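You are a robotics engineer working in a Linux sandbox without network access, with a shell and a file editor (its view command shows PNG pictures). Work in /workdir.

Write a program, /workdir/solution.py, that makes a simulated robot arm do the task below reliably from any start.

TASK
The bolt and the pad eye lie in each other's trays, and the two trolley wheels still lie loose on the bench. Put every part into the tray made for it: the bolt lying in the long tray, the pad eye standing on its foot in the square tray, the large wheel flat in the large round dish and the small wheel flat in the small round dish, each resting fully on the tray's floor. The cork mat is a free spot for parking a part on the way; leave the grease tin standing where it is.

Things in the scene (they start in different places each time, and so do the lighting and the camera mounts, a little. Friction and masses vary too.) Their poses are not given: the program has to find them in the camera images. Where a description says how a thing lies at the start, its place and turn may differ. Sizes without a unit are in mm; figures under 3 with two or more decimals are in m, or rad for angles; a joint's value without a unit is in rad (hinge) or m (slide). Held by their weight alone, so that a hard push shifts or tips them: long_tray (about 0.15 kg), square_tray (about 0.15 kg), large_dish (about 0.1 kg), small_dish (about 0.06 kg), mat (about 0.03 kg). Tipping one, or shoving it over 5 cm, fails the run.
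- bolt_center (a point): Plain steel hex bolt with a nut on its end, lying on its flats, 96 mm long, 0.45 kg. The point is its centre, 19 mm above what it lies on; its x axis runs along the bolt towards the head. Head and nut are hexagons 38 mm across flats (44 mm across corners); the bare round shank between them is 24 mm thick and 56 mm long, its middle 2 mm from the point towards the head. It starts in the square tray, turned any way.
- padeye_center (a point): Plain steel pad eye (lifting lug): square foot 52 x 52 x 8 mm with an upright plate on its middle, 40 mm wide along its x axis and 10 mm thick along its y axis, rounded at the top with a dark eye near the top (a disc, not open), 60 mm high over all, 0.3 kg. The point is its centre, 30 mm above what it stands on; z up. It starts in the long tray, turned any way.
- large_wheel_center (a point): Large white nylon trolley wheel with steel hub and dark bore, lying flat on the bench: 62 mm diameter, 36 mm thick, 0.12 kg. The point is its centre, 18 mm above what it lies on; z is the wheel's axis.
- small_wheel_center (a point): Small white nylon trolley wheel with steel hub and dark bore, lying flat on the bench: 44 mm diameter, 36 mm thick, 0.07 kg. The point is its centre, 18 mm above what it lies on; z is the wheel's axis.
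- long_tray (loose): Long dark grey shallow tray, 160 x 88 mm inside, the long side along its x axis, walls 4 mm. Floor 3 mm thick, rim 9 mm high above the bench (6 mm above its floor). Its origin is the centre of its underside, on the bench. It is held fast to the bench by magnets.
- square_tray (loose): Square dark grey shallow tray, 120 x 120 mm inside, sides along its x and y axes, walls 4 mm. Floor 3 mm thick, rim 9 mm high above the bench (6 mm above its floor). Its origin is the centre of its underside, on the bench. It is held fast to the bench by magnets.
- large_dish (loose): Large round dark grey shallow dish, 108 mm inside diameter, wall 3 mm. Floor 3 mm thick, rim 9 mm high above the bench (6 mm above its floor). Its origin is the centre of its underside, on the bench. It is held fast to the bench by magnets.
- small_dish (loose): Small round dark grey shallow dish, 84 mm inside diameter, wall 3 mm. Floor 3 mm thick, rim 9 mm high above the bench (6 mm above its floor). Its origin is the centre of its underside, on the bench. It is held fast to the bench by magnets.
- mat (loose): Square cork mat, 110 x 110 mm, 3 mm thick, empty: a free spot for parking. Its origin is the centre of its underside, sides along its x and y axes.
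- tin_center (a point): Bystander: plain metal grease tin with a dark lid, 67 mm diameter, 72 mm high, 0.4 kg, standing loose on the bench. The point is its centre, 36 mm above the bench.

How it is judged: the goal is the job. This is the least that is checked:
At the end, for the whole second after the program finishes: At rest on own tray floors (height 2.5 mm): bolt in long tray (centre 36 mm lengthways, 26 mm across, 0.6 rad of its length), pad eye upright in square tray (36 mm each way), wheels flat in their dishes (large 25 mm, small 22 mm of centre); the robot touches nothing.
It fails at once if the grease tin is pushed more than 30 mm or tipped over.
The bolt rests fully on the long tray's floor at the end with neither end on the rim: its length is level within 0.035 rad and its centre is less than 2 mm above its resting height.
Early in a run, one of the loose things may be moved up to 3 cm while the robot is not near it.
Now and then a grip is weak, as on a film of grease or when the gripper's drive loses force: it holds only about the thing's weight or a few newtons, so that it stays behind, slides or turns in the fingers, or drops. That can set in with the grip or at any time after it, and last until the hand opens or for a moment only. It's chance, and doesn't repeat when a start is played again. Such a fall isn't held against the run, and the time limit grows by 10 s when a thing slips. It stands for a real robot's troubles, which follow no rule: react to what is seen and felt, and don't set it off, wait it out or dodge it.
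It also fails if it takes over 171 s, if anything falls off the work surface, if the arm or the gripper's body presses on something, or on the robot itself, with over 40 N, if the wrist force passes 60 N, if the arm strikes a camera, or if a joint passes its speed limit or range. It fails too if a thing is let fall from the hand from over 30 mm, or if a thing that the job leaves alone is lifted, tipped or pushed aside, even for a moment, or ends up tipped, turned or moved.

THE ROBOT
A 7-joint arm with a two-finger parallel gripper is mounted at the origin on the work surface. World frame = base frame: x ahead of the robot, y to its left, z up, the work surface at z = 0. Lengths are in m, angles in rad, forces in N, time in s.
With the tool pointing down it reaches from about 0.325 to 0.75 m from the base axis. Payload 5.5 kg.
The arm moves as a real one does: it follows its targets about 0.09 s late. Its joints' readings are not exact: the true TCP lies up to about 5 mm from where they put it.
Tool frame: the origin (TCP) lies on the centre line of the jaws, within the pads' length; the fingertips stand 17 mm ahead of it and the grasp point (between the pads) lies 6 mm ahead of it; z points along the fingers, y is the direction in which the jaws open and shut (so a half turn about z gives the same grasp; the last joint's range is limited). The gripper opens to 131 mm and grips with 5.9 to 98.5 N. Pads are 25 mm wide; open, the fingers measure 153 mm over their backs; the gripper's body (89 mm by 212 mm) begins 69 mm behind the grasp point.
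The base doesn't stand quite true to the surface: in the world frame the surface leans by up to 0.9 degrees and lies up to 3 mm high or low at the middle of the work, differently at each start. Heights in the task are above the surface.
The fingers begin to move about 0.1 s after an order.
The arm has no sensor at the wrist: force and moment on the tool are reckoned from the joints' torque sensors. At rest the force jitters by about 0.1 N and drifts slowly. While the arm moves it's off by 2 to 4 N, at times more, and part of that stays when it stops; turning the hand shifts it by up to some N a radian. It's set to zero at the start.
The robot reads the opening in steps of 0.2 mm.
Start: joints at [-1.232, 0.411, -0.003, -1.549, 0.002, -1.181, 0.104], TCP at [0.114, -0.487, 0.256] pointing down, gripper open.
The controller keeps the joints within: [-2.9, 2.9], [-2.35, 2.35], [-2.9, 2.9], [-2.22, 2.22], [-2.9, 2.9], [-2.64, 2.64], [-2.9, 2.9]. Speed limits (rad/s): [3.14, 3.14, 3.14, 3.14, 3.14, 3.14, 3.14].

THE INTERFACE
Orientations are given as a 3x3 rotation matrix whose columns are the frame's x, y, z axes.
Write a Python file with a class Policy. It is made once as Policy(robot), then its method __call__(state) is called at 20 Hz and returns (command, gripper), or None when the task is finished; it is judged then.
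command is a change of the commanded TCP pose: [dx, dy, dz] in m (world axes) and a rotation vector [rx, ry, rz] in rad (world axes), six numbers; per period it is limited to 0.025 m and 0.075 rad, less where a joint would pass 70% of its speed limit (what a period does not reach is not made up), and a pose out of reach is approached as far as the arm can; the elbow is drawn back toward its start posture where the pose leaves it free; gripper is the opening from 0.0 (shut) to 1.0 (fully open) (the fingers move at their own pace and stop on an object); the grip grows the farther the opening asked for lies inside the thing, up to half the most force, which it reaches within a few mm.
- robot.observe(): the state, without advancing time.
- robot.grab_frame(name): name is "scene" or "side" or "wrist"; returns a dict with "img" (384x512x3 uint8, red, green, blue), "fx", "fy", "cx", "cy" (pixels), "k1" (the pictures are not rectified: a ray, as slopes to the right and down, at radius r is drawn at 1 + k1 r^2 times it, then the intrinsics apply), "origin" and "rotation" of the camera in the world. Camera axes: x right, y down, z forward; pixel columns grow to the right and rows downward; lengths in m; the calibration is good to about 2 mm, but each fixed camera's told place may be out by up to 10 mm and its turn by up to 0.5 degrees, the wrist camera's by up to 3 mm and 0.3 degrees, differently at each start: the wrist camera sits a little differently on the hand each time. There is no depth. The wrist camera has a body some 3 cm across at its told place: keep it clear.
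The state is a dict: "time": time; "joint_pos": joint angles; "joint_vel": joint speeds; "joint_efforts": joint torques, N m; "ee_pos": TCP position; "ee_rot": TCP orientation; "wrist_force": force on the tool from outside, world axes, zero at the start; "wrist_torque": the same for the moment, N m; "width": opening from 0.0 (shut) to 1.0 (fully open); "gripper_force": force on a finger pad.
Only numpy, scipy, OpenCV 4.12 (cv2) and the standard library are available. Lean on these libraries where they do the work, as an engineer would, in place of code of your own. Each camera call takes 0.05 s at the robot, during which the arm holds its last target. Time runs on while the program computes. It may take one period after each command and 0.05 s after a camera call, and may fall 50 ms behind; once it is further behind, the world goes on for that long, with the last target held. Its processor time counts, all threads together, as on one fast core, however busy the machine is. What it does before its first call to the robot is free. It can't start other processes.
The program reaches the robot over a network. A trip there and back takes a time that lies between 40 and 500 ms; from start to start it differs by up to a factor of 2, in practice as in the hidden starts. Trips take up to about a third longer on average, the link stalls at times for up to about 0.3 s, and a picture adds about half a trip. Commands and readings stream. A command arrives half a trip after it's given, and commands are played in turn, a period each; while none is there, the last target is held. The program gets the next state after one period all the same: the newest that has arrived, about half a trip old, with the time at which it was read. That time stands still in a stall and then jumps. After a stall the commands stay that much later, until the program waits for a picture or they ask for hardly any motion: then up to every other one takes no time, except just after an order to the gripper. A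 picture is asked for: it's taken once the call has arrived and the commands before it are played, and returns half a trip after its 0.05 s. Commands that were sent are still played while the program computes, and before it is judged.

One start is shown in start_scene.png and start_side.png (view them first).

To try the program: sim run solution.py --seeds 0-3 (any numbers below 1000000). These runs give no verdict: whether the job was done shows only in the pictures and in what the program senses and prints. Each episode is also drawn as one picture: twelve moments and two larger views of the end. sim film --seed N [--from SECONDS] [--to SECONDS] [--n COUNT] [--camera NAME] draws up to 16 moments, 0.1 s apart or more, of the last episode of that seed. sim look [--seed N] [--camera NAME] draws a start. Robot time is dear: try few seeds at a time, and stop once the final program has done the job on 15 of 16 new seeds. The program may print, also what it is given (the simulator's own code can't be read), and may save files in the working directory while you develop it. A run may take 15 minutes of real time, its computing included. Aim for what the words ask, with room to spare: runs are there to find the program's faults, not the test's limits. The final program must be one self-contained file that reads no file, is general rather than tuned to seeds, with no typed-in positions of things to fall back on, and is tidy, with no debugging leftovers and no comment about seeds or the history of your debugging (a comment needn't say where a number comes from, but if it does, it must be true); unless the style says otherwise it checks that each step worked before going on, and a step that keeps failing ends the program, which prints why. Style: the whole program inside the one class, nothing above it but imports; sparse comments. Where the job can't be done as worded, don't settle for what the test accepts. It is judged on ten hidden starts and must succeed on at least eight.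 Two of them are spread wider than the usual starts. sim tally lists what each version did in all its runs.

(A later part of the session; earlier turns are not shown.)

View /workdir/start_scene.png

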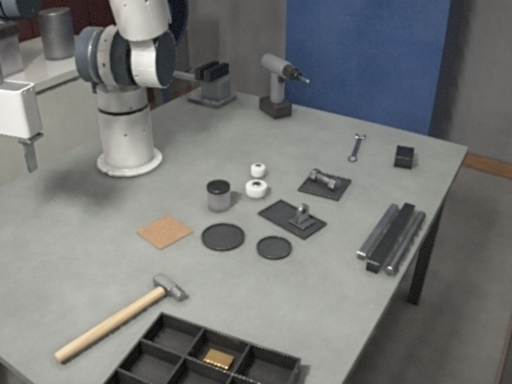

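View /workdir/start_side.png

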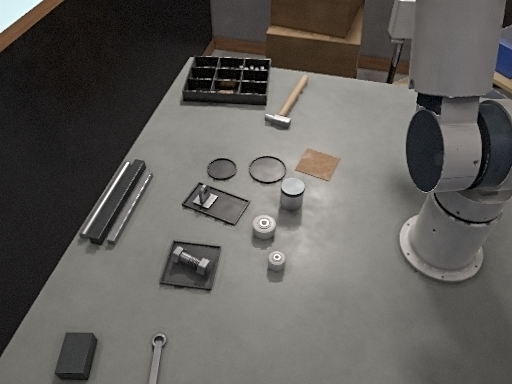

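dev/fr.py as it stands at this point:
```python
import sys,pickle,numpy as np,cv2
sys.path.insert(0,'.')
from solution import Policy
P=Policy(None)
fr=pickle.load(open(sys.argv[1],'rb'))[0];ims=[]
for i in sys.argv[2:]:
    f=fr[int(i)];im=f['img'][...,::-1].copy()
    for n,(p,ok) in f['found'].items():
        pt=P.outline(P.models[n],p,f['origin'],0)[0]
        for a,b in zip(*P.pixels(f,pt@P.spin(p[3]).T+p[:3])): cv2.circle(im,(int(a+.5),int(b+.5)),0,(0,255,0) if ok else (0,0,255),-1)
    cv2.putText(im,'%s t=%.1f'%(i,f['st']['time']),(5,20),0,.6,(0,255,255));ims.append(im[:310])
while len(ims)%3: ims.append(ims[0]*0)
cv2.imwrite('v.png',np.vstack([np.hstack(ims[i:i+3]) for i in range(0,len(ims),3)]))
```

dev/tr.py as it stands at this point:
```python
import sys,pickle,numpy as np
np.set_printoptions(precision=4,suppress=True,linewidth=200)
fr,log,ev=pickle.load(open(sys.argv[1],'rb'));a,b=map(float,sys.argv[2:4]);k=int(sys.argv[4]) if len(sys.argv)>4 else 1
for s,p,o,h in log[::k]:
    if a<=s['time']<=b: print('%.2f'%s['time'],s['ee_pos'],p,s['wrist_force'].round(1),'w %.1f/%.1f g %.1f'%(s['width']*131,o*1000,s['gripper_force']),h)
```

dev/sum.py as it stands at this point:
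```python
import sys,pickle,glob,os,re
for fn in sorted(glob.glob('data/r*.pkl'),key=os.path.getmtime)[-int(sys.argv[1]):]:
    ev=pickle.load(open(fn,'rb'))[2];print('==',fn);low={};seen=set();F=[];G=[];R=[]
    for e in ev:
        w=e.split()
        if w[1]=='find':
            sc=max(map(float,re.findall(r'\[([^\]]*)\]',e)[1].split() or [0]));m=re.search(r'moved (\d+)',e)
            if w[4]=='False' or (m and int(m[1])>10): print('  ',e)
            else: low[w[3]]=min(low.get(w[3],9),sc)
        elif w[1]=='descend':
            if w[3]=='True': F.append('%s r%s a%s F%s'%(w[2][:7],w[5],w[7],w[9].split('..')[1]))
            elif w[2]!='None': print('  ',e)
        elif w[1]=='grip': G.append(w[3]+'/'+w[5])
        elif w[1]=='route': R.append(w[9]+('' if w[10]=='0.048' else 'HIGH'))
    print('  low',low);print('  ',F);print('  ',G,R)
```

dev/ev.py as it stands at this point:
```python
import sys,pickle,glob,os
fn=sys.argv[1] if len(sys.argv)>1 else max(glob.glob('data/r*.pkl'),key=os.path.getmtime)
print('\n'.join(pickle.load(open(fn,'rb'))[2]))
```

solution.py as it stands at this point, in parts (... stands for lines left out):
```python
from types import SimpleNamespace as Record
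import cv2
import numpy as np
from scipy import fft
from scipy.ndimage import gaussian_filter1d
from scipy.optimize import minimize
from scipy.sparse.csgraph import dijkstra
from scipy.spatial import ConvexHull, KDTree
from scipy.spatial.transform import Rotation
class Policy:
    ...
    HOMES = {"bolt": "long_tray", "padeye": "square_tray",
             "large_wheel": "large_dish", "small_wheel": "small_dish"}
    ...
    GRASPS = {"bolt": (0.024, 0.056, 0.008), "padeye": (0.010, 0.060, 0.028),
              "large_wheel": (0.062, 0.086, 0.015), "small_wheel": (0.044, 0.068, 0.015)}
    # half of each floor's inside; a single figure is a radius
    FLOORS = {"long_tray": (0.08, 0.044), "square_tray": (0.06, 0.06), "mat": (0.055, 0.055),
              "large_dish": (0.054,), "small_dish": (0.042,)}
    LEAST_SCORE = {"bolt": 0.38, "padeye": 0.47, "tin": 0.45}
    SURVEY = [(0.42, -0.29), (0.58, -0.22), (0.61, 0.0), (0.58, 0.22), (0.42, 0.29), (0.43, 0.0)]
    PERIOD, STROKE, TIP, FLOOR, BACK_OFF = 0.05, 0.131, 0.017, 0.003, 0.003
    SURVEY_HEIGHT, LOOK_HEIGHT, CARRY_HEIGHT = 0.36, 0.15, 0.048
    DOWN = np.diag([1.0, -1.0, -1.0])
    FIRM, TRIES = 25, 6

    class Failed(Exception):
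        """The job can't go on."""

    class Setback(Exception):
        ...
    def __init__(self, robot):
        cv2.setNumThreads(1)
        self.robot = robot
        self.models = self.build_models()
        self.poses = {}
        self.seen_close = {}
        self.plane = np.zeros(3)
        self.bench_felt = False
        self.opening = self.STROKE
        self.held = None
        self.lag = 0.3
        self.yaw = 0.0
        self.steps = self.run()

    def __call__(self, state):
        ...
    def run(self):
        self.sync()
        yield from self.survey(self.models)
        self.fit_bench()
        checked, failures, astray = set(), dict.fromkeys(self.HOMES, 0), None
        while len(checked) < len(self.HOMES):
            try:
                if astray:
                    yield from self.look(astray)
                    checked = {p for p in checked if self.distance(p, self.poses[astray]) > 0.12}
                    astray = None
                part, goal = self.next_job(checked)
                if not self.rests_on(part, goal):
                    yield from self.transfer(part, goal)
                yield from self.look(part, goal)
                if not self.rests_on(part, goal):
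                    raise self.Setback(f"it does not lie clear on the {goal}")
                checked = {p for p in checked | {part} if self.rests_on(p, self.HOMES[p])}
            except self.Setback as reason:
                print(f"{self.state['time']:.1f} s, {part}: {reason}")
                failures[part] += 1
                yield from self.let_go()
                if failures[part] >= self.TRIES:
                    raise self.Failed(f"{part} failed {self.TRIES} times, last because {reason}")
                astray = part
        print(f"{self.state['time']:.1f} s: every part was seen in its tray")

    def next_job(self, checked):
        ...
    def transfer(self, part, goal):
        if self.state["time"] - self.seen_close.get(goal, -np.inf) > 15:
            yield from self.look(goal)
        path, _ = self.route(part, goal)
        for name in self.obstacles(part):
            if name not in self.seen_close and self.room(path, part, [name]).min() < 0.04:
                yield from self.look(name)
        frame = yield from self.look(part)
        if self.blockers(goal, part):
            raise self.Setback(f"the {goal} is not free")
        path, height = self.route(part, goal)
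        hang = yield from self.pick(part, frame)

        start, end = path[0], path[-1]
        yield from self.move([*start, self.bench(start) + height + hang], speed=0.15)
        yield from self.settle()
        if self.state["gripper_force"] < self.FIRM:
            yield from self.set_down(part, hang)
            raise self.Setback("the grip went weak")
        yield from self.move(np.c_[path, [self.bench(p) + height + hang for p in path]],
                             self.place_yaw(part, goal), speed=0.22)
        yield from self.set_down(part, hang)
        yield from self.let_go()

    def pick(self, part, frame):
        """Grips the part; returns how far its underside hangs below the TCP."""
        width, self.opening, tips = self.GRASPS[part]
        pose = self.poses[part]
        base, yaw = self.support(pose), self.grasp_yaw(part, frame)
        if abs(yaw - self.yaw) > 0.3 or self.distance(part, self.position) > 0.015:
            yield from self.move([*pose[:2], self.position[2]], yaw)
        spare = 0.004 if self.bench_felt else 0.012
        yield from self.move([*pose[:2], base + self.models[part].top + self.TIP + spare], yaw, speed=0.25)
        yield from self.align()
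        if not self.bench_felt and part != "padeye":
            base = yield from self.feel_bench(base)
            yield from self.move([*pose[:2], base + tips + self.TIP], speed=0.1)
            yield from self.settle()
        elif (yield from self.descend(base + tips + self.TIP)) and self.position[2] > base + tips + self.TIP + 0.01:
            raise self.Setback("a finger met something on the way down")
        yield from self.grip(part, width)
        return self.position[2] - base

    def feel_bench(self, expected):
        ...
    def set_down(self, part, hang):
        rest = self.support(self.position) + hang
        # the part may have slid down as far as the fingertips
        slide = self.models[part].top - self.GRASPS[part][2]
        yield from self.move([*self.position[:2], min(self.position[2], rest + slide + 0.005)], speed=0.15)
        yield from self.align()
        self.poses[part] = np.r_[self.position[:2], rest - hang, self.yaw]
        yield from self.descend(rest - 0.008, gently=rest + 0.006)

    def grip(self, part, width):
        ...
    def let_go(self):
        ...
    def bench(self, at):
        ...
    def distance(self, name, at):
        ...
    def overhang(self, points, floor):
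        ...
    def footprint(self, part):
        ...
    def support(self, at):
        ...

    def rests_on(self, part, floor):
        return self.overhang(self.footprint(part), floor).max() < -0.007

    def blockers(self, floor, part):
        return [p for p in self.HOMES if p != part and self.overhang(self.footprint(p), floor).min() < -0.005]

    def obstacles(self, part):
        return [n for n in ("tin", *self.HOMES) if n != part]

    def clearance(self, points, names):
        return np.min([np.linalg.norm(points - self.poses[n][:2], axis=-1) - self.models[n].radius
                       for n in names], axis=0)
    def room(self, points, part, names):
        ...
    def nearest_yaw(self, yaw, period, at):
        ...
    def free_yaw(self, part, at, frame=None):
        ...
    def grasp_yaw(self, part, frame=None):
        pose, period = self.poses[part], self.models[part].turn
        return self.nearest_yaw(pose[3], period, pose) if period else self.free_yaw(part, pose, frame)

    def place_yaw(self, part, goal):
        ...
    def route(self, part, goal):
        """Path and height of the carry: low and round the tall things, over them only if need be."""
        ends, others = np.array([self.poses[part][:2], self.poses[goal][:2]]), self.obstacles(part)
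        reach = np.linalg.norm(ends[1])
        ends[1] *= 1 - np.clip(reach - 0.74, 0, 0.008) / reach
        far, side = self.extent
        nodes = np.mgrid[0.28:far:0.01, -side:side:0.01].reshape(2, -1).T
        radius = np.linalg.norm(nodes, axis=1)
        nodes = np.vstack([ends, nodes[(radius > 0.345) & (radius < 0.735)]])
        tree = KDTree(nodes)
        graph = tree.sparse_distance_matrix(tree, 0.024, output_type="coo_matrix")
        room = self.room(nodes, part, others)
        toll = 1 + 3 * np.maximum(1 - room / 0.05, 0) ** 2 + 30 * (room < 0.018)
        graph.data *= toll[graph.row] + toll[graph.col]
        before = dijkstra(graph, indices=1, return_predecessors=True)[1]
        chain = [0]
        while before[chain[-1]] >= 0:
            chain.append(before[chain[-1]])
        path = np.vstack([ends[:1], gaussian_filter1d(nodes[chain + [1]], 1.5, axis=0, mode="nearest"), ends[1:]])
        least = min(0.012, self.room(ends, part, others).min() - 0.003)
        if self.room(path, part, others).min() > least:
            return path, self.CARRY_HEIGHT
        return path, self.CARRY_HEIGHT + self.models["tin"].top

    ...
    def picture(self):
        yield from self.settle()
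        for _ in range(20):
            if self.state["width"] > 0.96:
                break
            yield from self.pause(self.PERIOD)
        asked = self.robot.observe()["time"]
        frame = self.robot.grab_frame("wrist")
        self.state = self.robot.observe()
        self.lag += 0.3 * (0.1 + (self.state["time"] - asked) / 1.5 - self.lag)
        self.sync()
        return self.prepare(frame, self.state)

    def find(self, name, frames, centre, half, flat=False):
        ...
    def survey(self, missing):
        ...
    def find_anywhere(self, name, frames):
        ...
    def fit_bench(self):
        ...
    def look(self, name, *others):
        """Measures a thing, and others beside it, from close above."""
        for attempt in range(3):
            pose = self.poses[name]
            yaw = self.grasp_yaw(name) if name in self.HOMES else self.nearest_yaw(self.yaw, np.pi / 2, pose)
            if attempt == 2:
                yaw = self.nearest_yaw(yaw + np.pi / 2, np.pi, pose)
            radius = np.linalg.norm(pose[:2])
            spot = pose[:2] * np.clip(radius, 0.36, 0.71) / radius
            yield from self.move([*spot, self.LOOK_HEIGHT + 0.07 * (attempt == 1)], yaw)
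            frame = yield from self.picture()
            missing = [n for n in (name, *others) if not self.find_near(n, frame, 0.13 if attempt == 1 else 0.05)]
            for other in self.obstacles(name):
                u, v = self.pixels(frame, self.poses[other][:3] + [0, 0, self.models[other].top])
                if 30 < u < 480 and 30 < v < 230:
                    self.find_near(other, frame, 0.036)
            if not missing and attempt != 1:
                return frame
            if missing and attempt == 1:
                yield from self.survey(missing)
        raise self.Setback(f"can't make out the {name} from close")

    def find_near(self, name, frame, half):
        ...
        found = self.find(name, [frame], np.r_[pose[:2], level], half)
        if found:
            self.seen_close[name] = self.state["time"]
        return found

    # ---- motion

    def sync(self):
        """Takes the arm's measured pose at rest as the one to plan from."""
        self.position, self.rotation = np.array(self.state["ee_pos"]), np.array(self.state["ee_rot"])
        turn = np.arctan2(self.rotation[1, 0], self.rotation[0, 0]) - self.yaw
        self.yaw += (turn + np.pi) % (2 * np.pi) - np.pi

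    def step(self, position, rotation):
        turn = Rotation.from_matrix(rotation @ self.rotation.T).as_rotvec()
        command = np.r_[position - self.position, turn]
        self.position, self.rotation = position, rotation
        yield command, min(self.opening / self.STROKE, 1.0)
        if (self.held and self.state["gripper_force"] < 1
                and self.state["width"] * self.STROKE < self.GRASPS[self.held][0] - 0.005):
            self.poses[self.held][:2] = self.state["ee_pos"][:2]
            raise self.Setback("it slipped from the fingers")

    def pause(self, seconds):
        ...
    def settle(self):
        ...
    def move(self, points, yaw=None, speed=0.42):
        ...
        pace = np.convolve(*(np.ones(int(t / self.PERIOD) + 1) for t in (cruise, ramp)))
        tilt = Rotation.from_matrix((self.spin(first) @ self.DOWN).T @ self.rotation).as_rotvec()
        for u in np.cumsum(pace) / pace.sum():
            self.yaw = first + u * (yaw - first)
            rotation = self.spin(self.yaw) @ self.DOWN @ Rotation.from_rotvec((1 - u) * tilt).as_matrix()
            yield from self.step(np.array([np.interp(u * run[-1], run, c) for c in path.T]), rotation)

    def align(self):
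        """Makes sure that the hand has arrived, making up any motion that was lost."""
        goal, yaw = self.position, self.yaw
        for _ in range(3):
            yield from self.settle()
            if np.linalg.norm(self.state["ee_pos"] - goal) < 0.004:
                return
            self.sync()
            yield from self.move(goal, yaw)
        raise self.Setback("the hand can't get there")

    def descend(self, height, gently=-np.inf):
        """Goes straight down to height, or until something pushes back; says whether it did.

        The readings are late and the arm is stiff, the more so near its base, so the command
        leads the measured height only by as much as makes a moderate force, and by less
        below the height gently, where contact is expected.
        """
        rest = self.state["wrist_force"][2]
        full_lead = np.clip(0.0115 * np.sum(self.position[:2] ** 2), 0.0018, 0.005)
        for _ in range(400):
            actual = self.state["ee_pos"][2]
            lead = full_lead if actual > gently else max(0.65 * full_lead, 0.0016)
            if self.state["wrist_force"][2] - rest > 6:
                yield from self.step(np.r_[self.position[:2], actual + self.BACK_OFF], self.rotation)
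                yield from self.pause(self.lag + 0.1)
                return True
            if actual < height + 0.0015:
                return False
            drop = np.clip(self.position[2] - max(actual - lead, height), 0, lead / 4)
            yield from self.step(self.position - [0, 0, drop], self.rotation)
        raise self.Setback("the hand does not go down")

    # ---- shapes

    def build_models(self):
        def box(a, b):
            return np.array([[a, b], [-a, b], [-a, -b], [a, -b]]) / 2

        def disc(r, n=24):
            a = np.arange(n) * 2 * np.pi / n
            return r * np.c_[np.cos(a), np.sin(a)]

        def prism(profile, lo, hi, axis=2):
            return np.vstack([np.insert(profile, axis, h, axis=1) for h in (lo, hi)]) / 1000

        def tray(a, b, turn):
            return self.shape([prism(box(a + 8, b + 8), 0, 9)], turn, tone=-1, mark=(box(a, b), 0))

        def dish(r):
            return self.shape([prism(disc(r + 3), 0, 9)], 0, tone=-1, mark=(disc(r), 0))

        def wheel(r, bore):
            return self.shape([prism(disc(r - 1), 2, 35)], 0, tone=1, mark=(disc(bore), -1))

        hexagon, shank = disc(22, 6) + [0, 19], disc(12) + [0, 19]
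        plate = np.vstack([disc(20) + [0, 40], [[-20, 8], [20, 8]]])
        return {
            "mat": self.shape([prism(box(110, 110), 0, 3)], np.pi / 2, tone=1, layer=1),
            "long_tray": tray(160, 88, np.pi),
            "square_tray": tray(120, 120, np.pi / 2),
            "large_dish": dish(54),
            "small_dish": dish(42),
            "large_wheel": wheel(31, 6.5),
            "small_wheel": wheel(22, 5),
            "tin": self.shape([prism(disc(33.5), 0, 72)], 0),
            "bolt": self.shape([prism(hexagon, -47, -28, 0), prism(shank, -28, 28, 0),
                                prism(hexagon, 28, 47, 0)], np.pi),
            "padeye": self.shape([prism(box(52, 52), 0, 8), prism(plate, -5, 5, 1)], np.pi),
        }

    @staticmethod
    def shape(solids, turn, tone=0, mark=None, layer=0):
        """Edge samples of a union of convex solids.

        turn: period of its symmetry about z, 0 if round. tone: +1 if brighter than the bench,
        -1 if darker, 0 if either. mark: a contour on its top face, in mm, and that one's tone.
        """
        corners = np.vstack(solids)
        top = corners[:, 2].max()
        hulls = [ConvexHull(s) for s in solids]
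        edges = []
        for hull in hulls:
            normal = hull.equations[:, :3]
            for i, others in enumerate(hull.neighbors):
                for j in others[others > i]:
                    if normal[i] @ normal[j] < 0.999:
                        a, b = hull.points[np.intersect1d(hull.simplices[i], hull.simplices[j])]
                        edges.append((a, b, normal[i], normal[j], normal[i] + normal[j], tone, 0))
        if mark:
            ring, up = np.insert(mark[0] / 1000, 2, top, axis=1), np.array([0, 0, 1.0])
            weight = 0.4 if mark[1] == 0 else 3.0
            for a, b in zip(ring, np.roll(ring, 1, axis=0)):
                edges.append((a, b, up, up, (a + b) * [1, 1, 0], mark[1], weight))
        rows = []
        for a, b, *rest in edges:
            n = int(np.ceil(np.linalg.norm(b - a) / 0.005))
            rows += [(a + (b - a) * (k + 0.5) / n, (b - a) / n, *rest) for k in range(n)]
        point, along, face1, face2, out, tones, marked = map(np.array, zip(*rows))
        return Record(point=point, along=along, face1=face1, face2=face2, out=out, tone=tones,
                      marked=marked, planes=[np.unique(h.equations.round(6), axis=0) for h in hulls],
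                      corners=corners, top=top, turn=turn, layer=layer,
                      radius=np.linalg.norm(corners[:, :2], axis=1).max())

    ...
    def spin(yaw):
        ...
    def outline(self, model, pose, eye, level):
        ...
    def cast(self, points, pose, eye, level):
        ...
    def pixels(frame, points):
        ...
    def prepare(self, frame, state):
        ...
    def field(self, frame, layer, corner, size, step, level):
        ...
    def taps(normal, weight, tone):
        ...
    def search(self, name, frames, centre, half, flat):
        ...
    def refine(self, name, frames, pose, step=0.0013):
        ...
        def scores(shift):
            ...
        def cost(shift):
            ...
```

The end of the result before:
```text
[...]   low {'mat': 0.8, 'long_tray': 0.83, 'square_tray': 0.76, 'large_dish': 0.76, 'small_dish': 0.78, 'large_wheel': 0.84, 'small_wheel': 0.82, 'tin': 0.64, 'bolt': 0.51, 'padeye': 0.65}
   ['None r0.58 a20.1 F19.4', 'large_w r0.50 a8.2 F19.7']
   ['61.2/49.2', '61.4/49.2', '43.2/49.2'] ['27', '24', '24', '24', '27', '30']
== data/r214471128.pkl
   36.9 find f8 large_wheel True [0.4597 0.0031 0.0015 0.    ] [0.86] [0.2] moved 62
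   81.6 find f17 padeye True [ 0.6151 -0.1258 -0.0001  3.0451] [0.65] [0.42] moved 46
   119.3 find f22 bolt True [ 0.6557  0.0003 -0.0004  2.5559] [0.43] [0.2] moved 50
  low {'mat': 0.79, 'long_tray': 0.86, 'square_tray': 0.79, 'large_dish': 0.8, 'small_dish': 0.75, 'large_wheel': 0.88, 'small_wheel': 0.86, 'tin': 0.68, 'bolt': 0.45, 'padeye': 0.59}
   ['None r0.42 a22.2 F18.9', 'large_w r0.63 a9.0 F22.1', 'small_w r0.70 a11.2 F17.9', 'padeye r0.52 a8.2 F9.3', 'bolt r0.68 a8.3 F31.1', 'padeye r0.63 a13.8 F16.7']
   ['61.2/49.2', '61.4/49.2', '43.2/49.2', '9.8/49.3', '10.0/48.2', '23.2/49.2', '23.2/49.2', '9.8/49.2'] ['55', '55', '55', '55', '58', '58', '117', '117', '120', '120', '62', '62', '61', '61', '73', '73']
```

```bash
cd /workdir; python3 dev/fr.py data/r214431137.pkl 14 15 16; python3 dev/ev.py data/r214431137.pkl | grep inject;  python3 dev/tr.py data/r214431137.pkl 53.8 55 2; sim film --seed 101 --from 53.9 --to 55.5 --n 12 --camera side; sim film --seed 103 --from 76 --to 108 --n 16 --camera wrist; python3 dev/ev.py data/r214471128.pkl | grep -E "small_wh"
```

View /workdir/v.png

```text
27.3 inject large_wheel [0.5969 0.2966 0.0815]
53.8 inject small_wheel [0.3755 0.0349 0.0815]
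53.87 [0.3701 0.0235 0.0816] [ 0.3522 -0.0196  0.0806] [-0.9 -6.3  0.7] w 43.2/36.0 g 49.2 small_wheel
53.97 [0.3614 0.0037 0.0818] [ 0.3477 -0.0407  0.0807] [-2.1 -6.6 -0.1] w 43.2/36.0 g 49.2 small_wheel
54.07 [ 0.3543 -0.0166  0.082 ] [ 0.3429 -0.0619  0.0808] [-2.3 -7.1  0.7] w 45.9/36.0 g 0.0 small_wheel
54.17 [ 0.3495 -0.0378  0.0821] [ 0.338  -0.0829  0.0809] [-0.6 -7.5 -0.4] w 46.8/36.0 g 0.0 small_wheel
54.27 [ 0.3449 -0.059   0.0821] [ 0.3339 -0.1042  0.081 ] [-2.2 -7.4  0. ] w 46.1/36.0 g 0.0 small_wheel
54.37 [ 0.3398 -0.0802  0.0822] [ 0.3325 -0.1149  0.0827] [-2.6 -7.7  0.4] w 37.4/36.0 g 0.0 None
54.46 [ 0.3346 -0.1001  0.0822] [ 0.3325 -0.1149  0.0914] [-0.9 -7.6  0.4] w 36.3/36.0 g 0.0 None
54.57 [ 0.3288 -0.1172  0.0828] [ 0.3325 -0.1149  0.1069] [ -2.9 -10.6  -0.4] w 36.1/36.0 g 0.0 None
54.67 [ 0.3301 -0.115   0.0892] [ 0.3325 -0.1149  0.1241] [-0.5 -7.1 -1.1] w 36.1/36.0 g 0.0 None
54.77 [ 0.3308 -0.1144  0.1035] [ 0.3325 -0.1149  0.1397] [-0.9 -7.1 -0.8] w 36.1/36.0 g 0.0 None
54.87 [ 0.3313 -0.1144  0.1212] [ 0.3325 -0.1149  0.1483] [-0.8 -6.7 -0.3] w 36.1/36.0 g 0.0 None
54.96 [ 0.332  -0.1144  0.1364] [ 0.3327 -0.1146  0.15  ] [-1.9 -7.2  0.3] w 36.1/131.0 g 0.0 None
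picture: /workdir/pics/part_1_101.png
picture: /workdir/pics/part_2_103.png
13.3 find f5 small_wheel True [ 0.5158  0.3674 -0.0043  0.    ] [0.38 0.86 0.86 0.46] [0.57] 
56.3 route small_wheel small_dish len 0.13 direct 0.13 room 58 0.048
57.8 find f13 small_wheel True [0.5184 0.3667 0.0009 0.    ] [0.94] [0.22] moved 3
57.8 route small_wheel small_dish len 0.13 direct 0.13 room 58 0.048
61.4 grip small_wheel 43.2 mm 49.2 N
67.0 descend small_wheel True r 0.70 above 11.2 F -0.2..17.9 end 12.9
69.2 find f14 small_wheel True [0.6326 0.3005 0.0044 0.    ] [0.96] [0.27] moved 1
135.5 find f25 small_wheel True [0.6305 0.2996 0.0038 0.    ] [0.91] [0.28] moved 2
151.8 find f27 small_wheel True [0.6307 0.3001 0.0033 0.    ] [0.91] [0.28] moved 0
```

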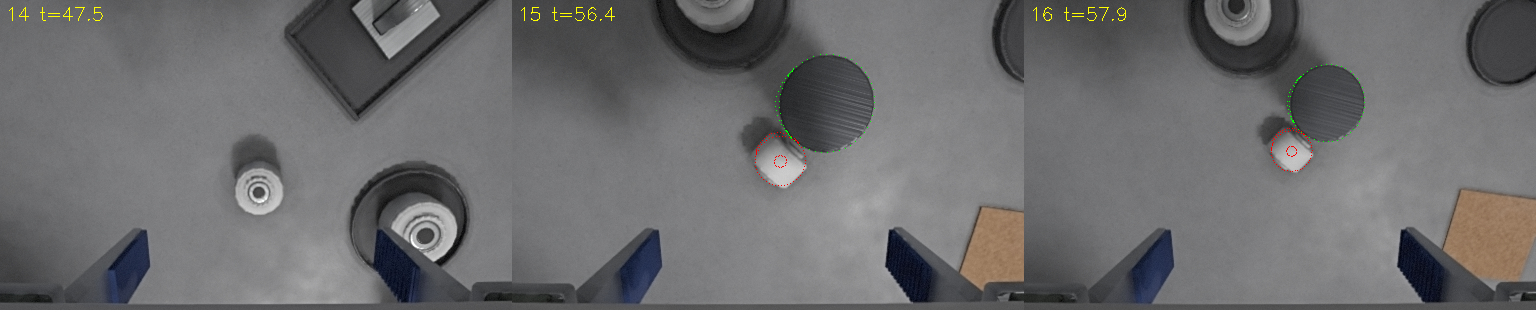

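View /workdir/pics/part_1_101.png

View /workdir/pics/part_2_103.png

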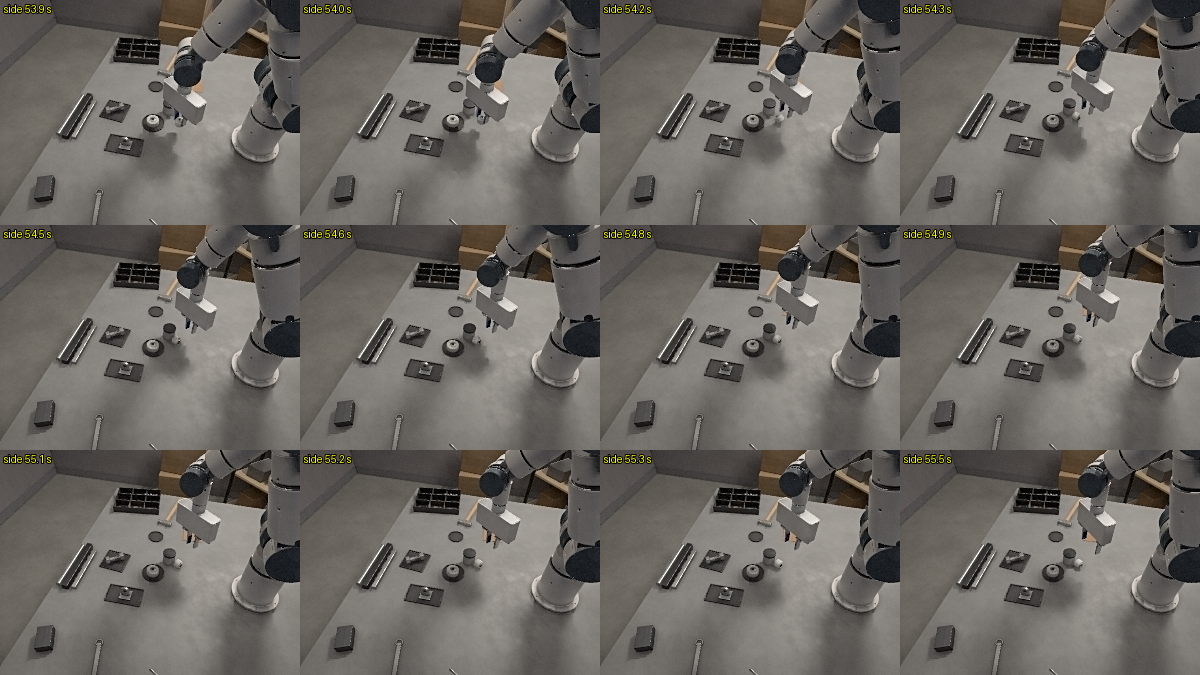

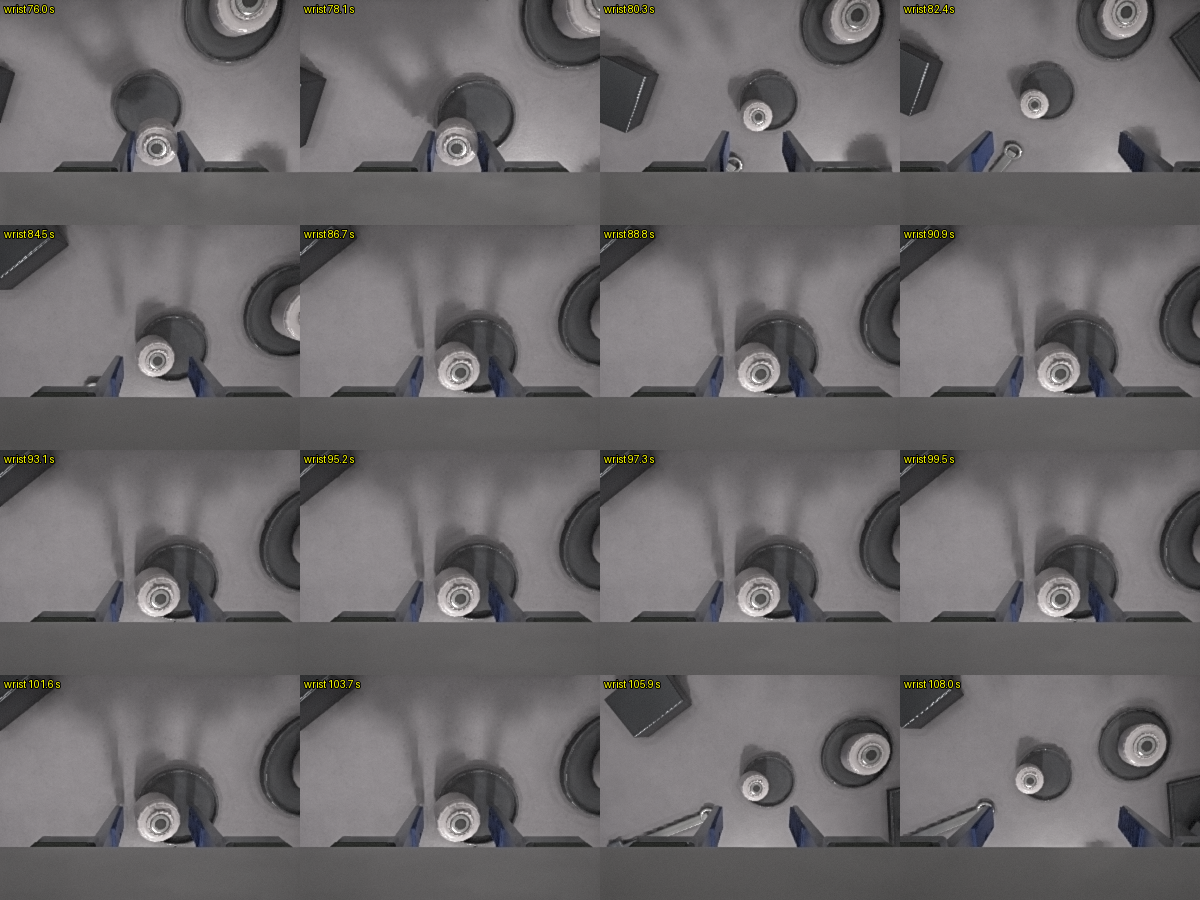

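```bash
cd /workdir; python3 - <<'E'
exec(open('dev/ed.py').read())
between("    def sync(self","    def step",'''    def sync(self, share=1.0):
        """Draws the pose that motion is planned from toward the one measured at rest."""
        gap = self.state["ee_pos"] - self.position
        twist = Rotation.from_matrix(self.state["ee_rot"] @ self.rotation.T).as_rotvec()
        if np.linalg.norm(gap) > 0.004 or np.linalg.norm(twist) > 0.02:
            share = 1.0
        self.position = self.position + share * gap
        self.rotation = Rotation.from_rotvec(share * twist).as_matrix() @ self.rotation
        turn = np.arctan2(self.rotation[1, 0], self.rotation[0, 0]) - self.yaw
        self.yaw += (turn + np.pi) % (2 * np.pi) - np.pi

''')
rep("        self.yaw = 0.0\n","        self.pictures = 0\n        self.position, self.rotation, self.yaw = np.zeros(3), self.DOWN, 0.0\n")
rep('''        self.sync()
        return self.prepare''','''        self.pictures += 1
        self.sync(max(1 / self.pictures, 0.15))
        return self.prepare''')
between("        if (self.held and","    def pause",'''        if self.held and self.state["gripper_force"] > 1:
            self.poses[self.held][:2] = self.state["ee_pos"][:2]
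        elif self.held and self.state["width"] * self.STROKE < self.GRASPS[self.held][0] - 0.005:
            raise self.Setback("it slipped from the fingers")

''')
between("    def align","    def descend",'''    def align(self):
        """Makes up any motion that was lost; says whether the hand has arrived."""
        goal, yaw = self.position, self.yaw
        for _ in range(3):
            yield from self.settle()
            if np.linalg.norm(self.state["ee_pos"] - goal) < 0.004:
                return True
            self.sync()
            yield from self.move(goal, yaw)
        yield from self.settle()
        self.sync()
        return np.linalg.norm(self.position - goal) < 0.007

''')
rep('''        yield from self.align()
        if not self.bench_felt''','''        if not (yield from self.align()):
            raise self.Setback("the hand can't get there")
        if not self.bench_felt''')
between("        full_lead = np","    # ---- shapes",'''        full_lead = np.clip(0.0115 * np.sum(self.position[:2] ** 2), 0.0018, 0.005)
        last_read = last_moved = self.state["time"]
        while self.state["time"] - last_moved < self.lag or self.position[2] > height + 1e-6:
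            now, actual = self.state["time"], self.state["ee_pos"][2]
            if self.state["wrist_force"][2] - rest > 6:
                yield from self.step(np.r_[self.position[:2], actual + self.BACK_OFF], self.rotation)
                yield from self.pause(self.lag + 0.1)
                return True
            lead = full_lead if actual > gently else max(0.65 * full_lead, 0.0016)
            creep = 0.0001 * (now > last_read)
            drop = min(np.clip(self.position[2] - actual + lead, creep, lead / 4), self.position[2] - height)
            last_read, last_moved = now, now if drop > 1e-6 else last_moved
            yield from self.step(self.position - [0, 0, drop], self.rotation)
        return False

''')
rep("SURVEY_HEIGHT, LOOK_HEIGHT, CARRY_HEIGHT = 0.36, 0.15, 0.048","SURVEY_HEIGHT, LOOK_HEIGHT = 0.36, 0.15")
rep('''        if self.room(path, part, others).min() > least:
            return path, self.CARRY_HEIGHT
        return path, self.CARRY_HEIGHT + self.models["tin"].top
''','''        tallest = 0.009 if self.room(path, part, others).min() > least else self.models["tin"].top
        return path, tallest + self.slide(part) + 0.005
''')
rep('''        # the part may have slid down as far as the fingertips
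        slide = self.models[part].top - self.GRASPS[part][2]
''','')
rep("rest + slide + 0.005","rest + self.slide(part) + 0.005")
rep("    def obstacles(",'''    def slide(self, part):
        """How far the part can sink in the fingers before it falls."""
        return self.models[part].top - self.GRASPS[part][2]

    def obstacles(''')
rep("self.place_yaw(part, goal), speed=0.22)","self.place_yaw(part, goal), speed=0.15 if part == \"small_wheel\" else 0.2)")
rep("0.13 if attempt == 1 else 0.05","0.13 if attempt == 1 else 0.055")
save()
E
sed -i "s/w\[10\]=='0.048'/float(w[10])<.06/" dev/sum.py; sed -i 's/>.008: s.n/>.006: s.n/' dev/inj.py
for m in drop; do (cat solution.py; sed "s/__TOUCH__/False/" dev/wrap.py; echo "MODE='$m'"; cat dev/inj.py) > dev/inj_$m.py; done
sim run dev/inj_drop.py --seeds 100,101,103;  python3 dev/sum.py 3
```

```text
seed 100: ran (139.52 s, 3.27 s of it while the program computed)
  peaks (forces smoothed over 0.04 s; joint_speed as a share of its limit): {'wrist_N': 26.72, 'joint_speed': 0.53}
  printed:
    28.3 s, small_wheel: it slipped from the fingers
    35.4 s, small_wheel: the grip is weak
    63.6 s, large_wheel: it slipped from the fingers
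    87.8 s, padeye: it slipped from the fingers
    102.3 s, bolt: it slipped from the fingers
    138.0 s: every part was seen in its tray
    bolt 20 padeye 21 large_wheel 20 small_wheel 17
    data/r214766818.pkl lag 0.26 plane [ 0.0019 -0.0026 -0.    ]
seed 101: ran (134.76 s, 3.47 s of it while the program computed)
  peaks (forces smoothed over 0.04 s; joint_speed as a share of its limit): {'wrist_N': 29.95, 'joint_speed': 0.47}
  printed:
    27.5 s, large_wheel: it slipped from the fingers
    54.0 s, small_wheel: it slipped from the fingers
    61.6 s, small_wheel: the grip is weak
    92.6 s, padeye: it slipped from the fingers
    102.9 s, bolt: it slipped from the fingers
    133.2 s: every part was seen in its tray
    bolt 22 padeye 31 large_wheel 22 small_wheel 20
    data/r214758401.pkl lag 0.22 plane [ 0.0013  0.0061 -0.0056]
seed 103: stopped at 160.49 s: the force at the wrist passed 60 N (160.49 s, 4.42 s of it while the program computed)
  peaks (forces smoothed over 0.04 s; joint_speed as a share of its limit): {'wrist_N': 63.68, 'joint_speed': 0.72}
  printed:
    30.9 s, large_wheel: it slipped from the fingers
    40.6 s, large_wheel: the grip is weak
    65.5 s, small_wheel: it slipped from the fingers
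    91.6 s, padeye: it slipped from the fingers
    100.2 s, padeye: it slipped from the fingers
    113.0 s, bolt: it slipped from the fingers
    130.3 s, bolt: can't make out the bolt from close
    141.8 s, bolt: the hand can't get there
    151.4 s, bolt: can't make out the bolt from close
seed 100 drawn, picture: /workdir/pics/film_27_100.png
seed 101 drawn, picture: /workdir/pics/film_27_101.png
seed 103 drawn, picture: /workdir/pics/film_27_103.png
3 run
== data/r214471128.pkl
   36.9 find f8 large_wheel True [0.4597 0.0031 0.0015 0.    ] [0.86] [0.2] moved 62
   81.6 find f17 padeye True [ 0.6151 -0.1258 -0.0001  3.0451] [0.65] [0.42] moved 46
   119.3 find f22 bolt True [ 0.6557  0.0003 -0.0004  2.5559] [0.43] [0.2] moved 50
  low {'mat': 0.79, 'long_tray': 0.86, 'square_tray': 0.79, 'large_dish': 0.8, 'small_dish': 0.75, 'large_wheel': 0.88, 'small_wheel': 0.86, 'tin': 0.68, 'bolt': 0.45, 'padeye': 0.59}
   ['None r0.42 a22.2 F18.9', 'large_w r0.63 a9.0 F22.1', 'small_w r0.70 a11.2 F17.9', 'padeye r0.52 a8.2 F9.3', 'bolt r0.68 a8.3 F31.1', 'padeye r0.63 a13.8 F16.7']
   ['61.2/49.2', '61.4/49.2', '43.2/49.2', '9.8/49.3', '10.0/48.2', '23.2/49.2', '23.2/49.2', '9.8/49.2'] ['55', '55', '55', '55', '58', '58', '117', '117', '120', '120', '62', '62', '61', '61', '73', '73']
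== data/r214758401.pkl
   29.6 find f9 large_wheel True [0.6376 0.2821 0.0001 0.    ] [0.96] [0.26] moved 23
   55.7 find f15 small_wheel True [ 0.3797  0.0023 -0.0014  0.    ] [0.9] [0.3] moved 28
   94.4 find f23 padeye True [0.6238 0.0272 0.0004 0.0062] [0.74] [0.39] moved 31
   105.4 find f26 bolt True [0.721  0.1069 0.0015 0.3647] [0.56] [0.22] moved 22
   106.9 find f27 bolt False [0.7217 0.1038 0.0024 0.3315] [0.37] [0.28] moved 3
   108.4 find f28 bolt False [0.7225 0.1058 0.0014 0.3507] [0.34] [0.28] moved 2
   119.0 find f29 bolt False [0.7187 0.1052 0.0015 0.418 ] [0.34] [0.23] moved 3
  low {'mat': 0.8, 'long_tray': 0.83, 'square_tray': 0.76, 'large_dish': 0.74, 'small_dish': 0.78, 'large_wheel': 0.85, 'small_wheel': 0.83, 'tin': 0.62, 'bolt': 0.51, 'padeye': 0.65}
   ['None r0.58 a20.0 F24.8', 'large_w r0.50 a8.8 F18.2', 'small_w r0.62 a19.2 F31.5', 'padeye r0.72 a11.5 F17.7', 'bolt r0.62 a9.0 F23.2']
   ['61.4/49.2', '61.4/49.2', '43.2/49.2', '44.0/1.8', '43.2/49.2', '9.8/49.2', '23.2/49.2', '9.8/49.2', '23.2/49.2'] ['27', '27', '27', '27', '27', '30', '30', '30', '30', '30', '28', '28', '15', '15', '34', '38', '56', '52']
== data/r214766818.pkl
   30.4 find f8 small_wheel True [0.456  0.2139 0.001  0.    ] [0.9] [0.19] moved 11
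   65.6 find f16 large_wheel True [ 0.5456 -0.2569  0.0016  0.    ] [0.93] [0.25] moved 32
   90.4 find f21 padeye True [ 0.6451  0.1544 -0.      2.7512] [0.62] [0.31] moved 44
   104.3 find f25 bolt True [ 0.5397 -0.0654  0.0007  0.2705] [0.4] [0.25] moved 16
  low {'mat': 0.78, 'long_tray': 0.74, 'square_tray': 0.71, 'large_dish': 0.73, 'small_dish': 0.75, 'large_wheel': 0.88, 'small_wheel': 0.76, 'tin': 0.57, 'bolt': 0.42, 'padeye': 0.64}
   ['None r0.46 a20.8 F23.0', 'small_w r0.58 a10.7 F27.0', 'large_w r0.71 a10.9 F20.6', 'padeye r0.67 a10.1 F18.0', 'bolt r0.68 a10.9 F22.3']
   ['43.2/49.2', '43.8/3.8', '43.2/49.2', '61.4/49.2', '61.4/49.2', '9.8/49.2', '23.2/49.2', '9.8/49.3', '23.2/49.2'] ['64', '64', '60', '60', '63', '63', '94', '94', '123', '123', '38', '38', '14', '14', '29', '27', '31', '32']
```

```bash
cd /workdir; sim film --seed 103 --from 112 --to 160.4 --n 16 --camera wrist; sim film --seed 103 --from 112 --to 160.4 --n 16 --camera side; python3 dev/fr.py data/r214758401.pkl 26 27 28; cp v.png v0.png; python3 dev/fr.py data/r214766818.pkl 25 26 27; cp v.png v1.png; python3 dev/fr.py data/r214471128.pkl 22 23 24; python3 -c "
import cv2,numpy as np;cv2.imwrite('v.png',np.vstack([cv2.imread(f) for f in('v0.png','v1.png','v.png')]))"
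```

View /workdir/pics/part_3_103.png

View /workdir/pics/part_4_103.png

View /workdir/v.png

```text
picture: /workdir/pics/part_3_103.png
picture: /workdir/pics/part_4_103.png
```

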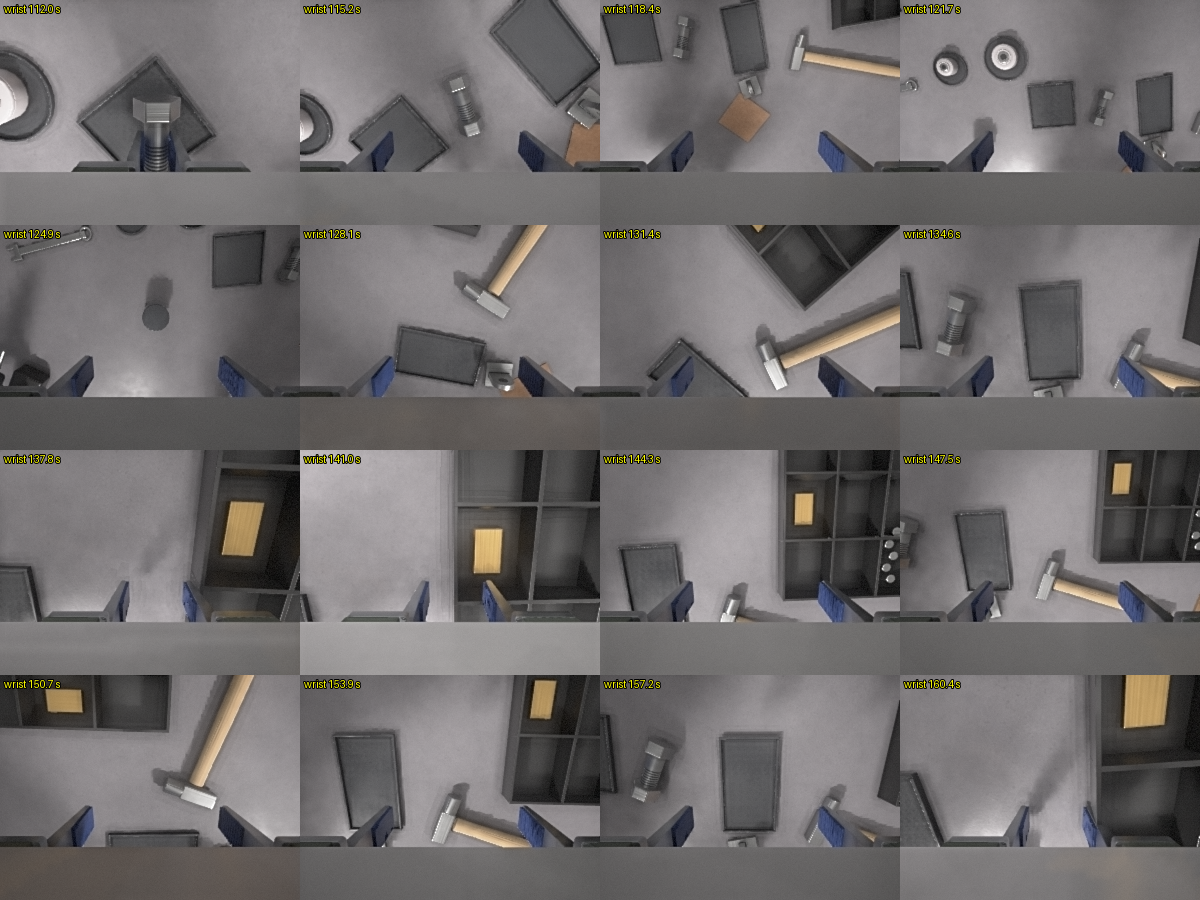

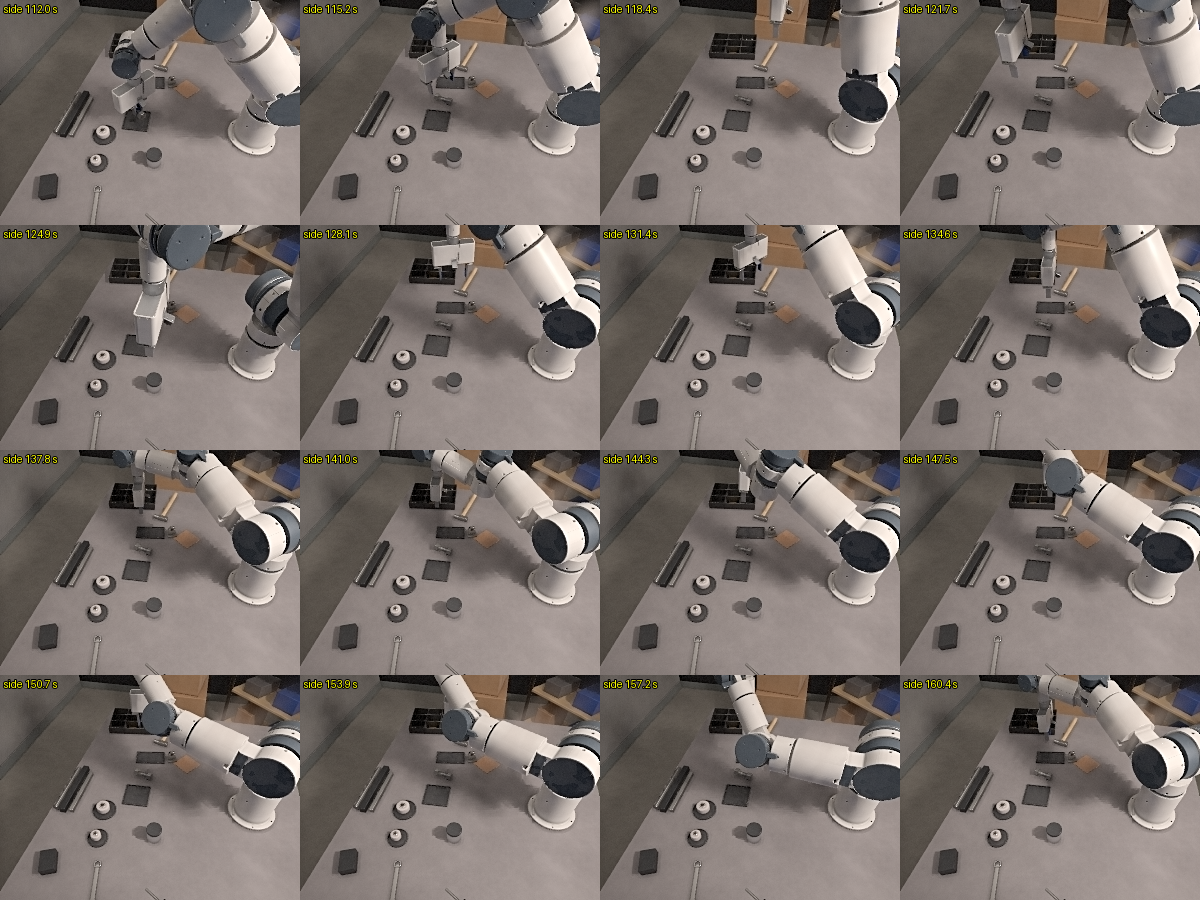

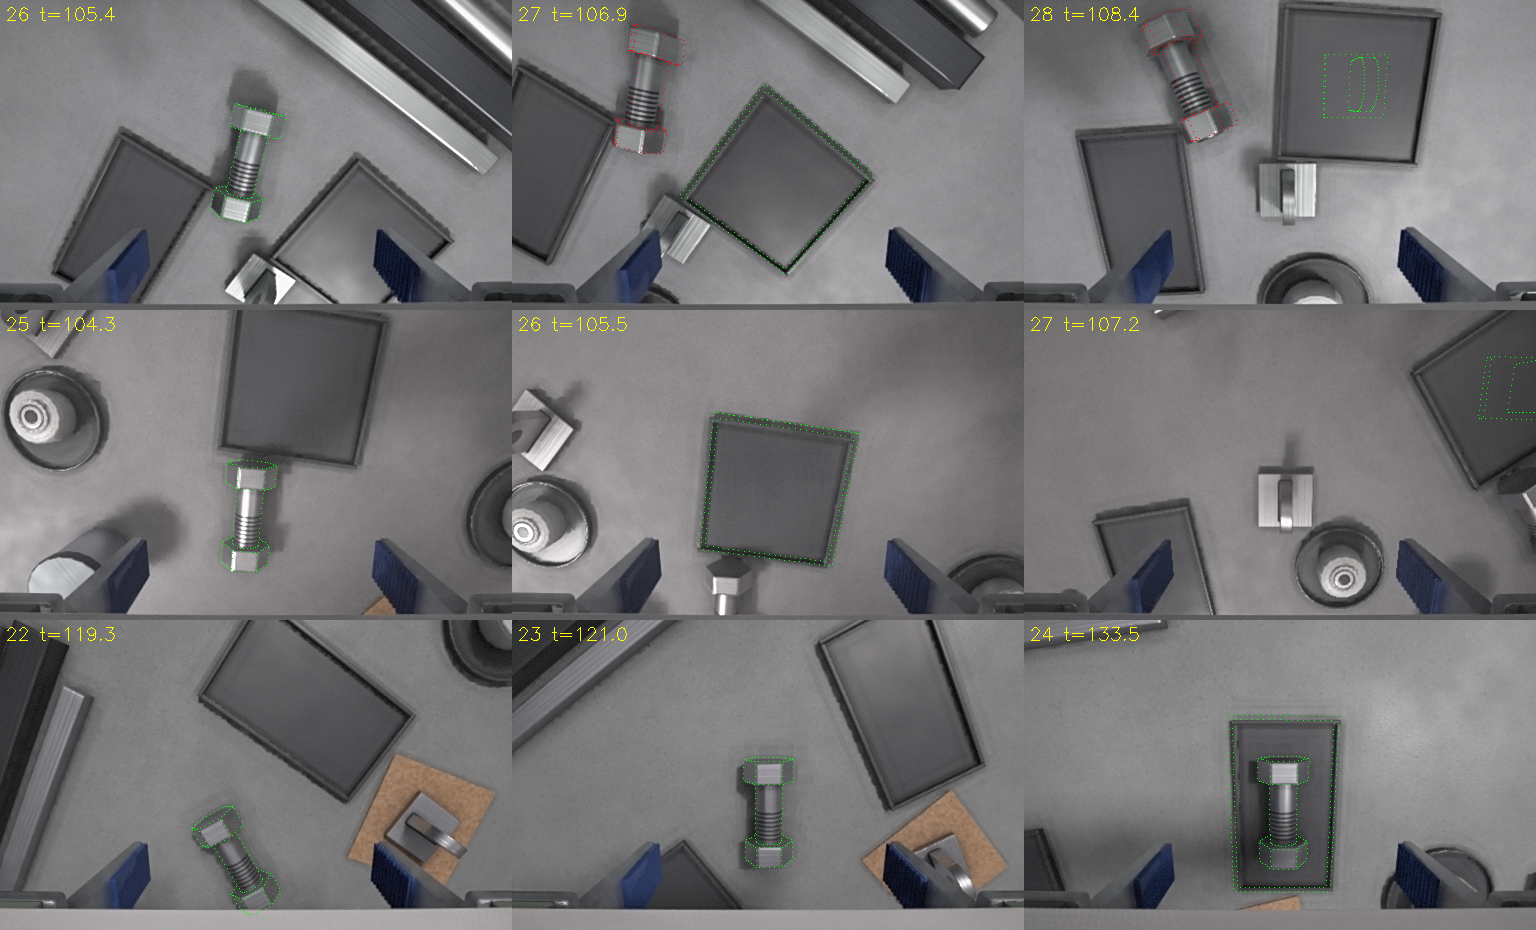

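```bash
cd /workdir; cp solution.py dev/old.py; python3 - <<'E'
exec(open('dev/ed.py').read())
between("        def tray(a, b","        plate =",'''        def ring(profile, z, tone, weight):
            return np.insert(np.vstack([profile, profile[:1]]), 2, z, axis=1), tone, weight

        def tray(a, b, turn):
            return self.shape([prism(box(a + 8, b + 8), 0, 9)], turn, -1, [ring(box(a, b), 9, 0, 0.4)])

        def dish(r):
            return self.shape([prism(disc(r + 3), 0, 9)], 0, -1, [ring(disc(r), 9, 0, 0.4)])

        def wheel(r, bore):
            return self.shape([prism(disc(r - 1), 2, 35)], 0, 1, [ring(disc(bore), 35, -1, 3)])

        hexagon, shank = disc(22, 6) + [0, 19], disc(12) + [0, 19]
        threads = [(np.array([[x, -7, 31], [x, 7, 31]]), 0, 1.0) for x in np.arange(-20, -1, 2.5)]
''')
between('''            "bolt": self.shape(''','''            "padeye": self''','''            "bolt": self.shape([prism(hexagon, -46, -26, 0), prism(shank, -26, 30, 0),
                                prism(hexagon, 30, 47, 0)], 2 * np.pi, 0, threads),
''')
rep("tone=0, mark=None, layer=0","tone=0, marks=(), layer=0")
rep("mark: a contour on its top face, in mm, and that one's tone.","marks: lines on top of it, as (points in mm, tone, weight).")
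between("        if mark:","        rows = []",'''        up = np.array([0, 0, 1.0])
        for line, *look in marks:
            for a, b in zip(line[:-1] / 1000, line[1:] / 1000):
                edges.append((a, b, up, up, (a + b) * [1, 1, 0], *look))
''')
rep('''        pose, period = self.poses[part], self.models[part].turn
        return self.nearest_yaw(pose[3], period, pose) if period else self.free_yaw(part, pose, frame)
''','''        pose = self.poses[part]
        return self.nearest_yaw(pose[3], np.pi, pose) if self.models[part].turn else self.free_yaw(part, pose, frame)
''')
save()
E
cat > dev/off3.py <<'E'
import sys,glob,pickle,numpy as np,cv2,re
exec(open('solution.py').read().replace("0, 1.0) for x","0, %s) for x"%sys.argv[1]))
np.set_printoptions(precision=2,suppress=True,linewidth=220)
P=Policy(None);T=[];Fa=[];S=[];D=[];G=[]
for fn in sorted(glob.glob('data/r*.pkl'))[1:]:
    fr,log,ev=pickle.load(open(fn,'rb'))
    for e in ev:
        w=e.split()
        if w[1]=='find' and w[3]=='bolt':
            p=np.array(re.findall(r'\[([^\]]*)\]',e)[0].split(),float);i=int(w[2][1:])
            fs=[P.prepare(f,f['st']) for f in (fr[:6] if i==5 else [fr[i]])]
            fits=[P.refine('bolt',fs,c) for c in P.search('bolt',fs,p[:3],.055 if i==5 else .1,False)]
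            ok=[np.linalg.norm(q[:2]-p[:2])<.008 for q,s in fits]
            t=max([s.max() for (q,s),o in zip(fits,ok) if o]+[0])
            (S if i==5 else T).append(t);Fa.append(max([s.max(initial=0) for (q,s),o in zip(fits,ok) if not o]+[0]))
            D.append(np.linalg.norm(max(fits,key=lambda f:np.sum(f[1]**3))[0][:2]-p[:2])*1000)
            if i==5:
                fits=[P.refine('bolt',fs,c) for c in P.search('bolt',fs,np.array([.52,0,0]),(.28,.5),True)]
                G.append(max([s.max() for q,s in fits if np.linalg.norm(q[:2]-p[:2])>.03]+[0]))
print(sys.argv[1],'close',np.sort(T)[:8],np.mean(T).round(2),'survey',np.sort(S)[:4],'false',np.sort(Fa)[-5:],'shift',np.sort(D)[-4:],'global false',np.sort(G)[-4:])
E
export OMP_NUM_THREADS=1; for e in 0.01 0.7 1.4 2.5; do python3 dev/off3.py $e & done; wait
```

```text
2.5 close [0 0 0 0 0 0 0 0] 0.0 survey [0 0 0 0] false [0.43 0.43 0.44 0.44 0.49] shift [102.26 110.56 111.83 111.87] global false [0.35 0.36 0.38 0.42]
0.7 close [0.   0.   0.3  0.31 0.31 0.34 0.34 0.34] 0.41 survey [0.3  0.32 0.34 0.37] false [0.32 0.33 0.35 0.35 0.39] shift [ 4.85  5.78 15.47 25.87] global false [0.28 0.29 0.3  0.37]
1.4 close [0. 0. 0. 0. 0. 0. 0. 0.] 0.06 survey [0. 0. 0. 0.] false [0.35 0.36 0.36 0.37 0.39] shift [ 90.07  93.89 116.06 119.44] global false [0.31 0.31 0.31 0.32]
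0.01 close [0.35 0.38 0.41 0.43 0.46 0.46 0.46 0.47] 0.55 survey [0.44 0.45 0.46 0.46] false [0.37 0.39 0.39 0.4  0.44] shift [2.31 2.49 2.95 5.24] global false [0.32 0.32 0.42 0.42]
```

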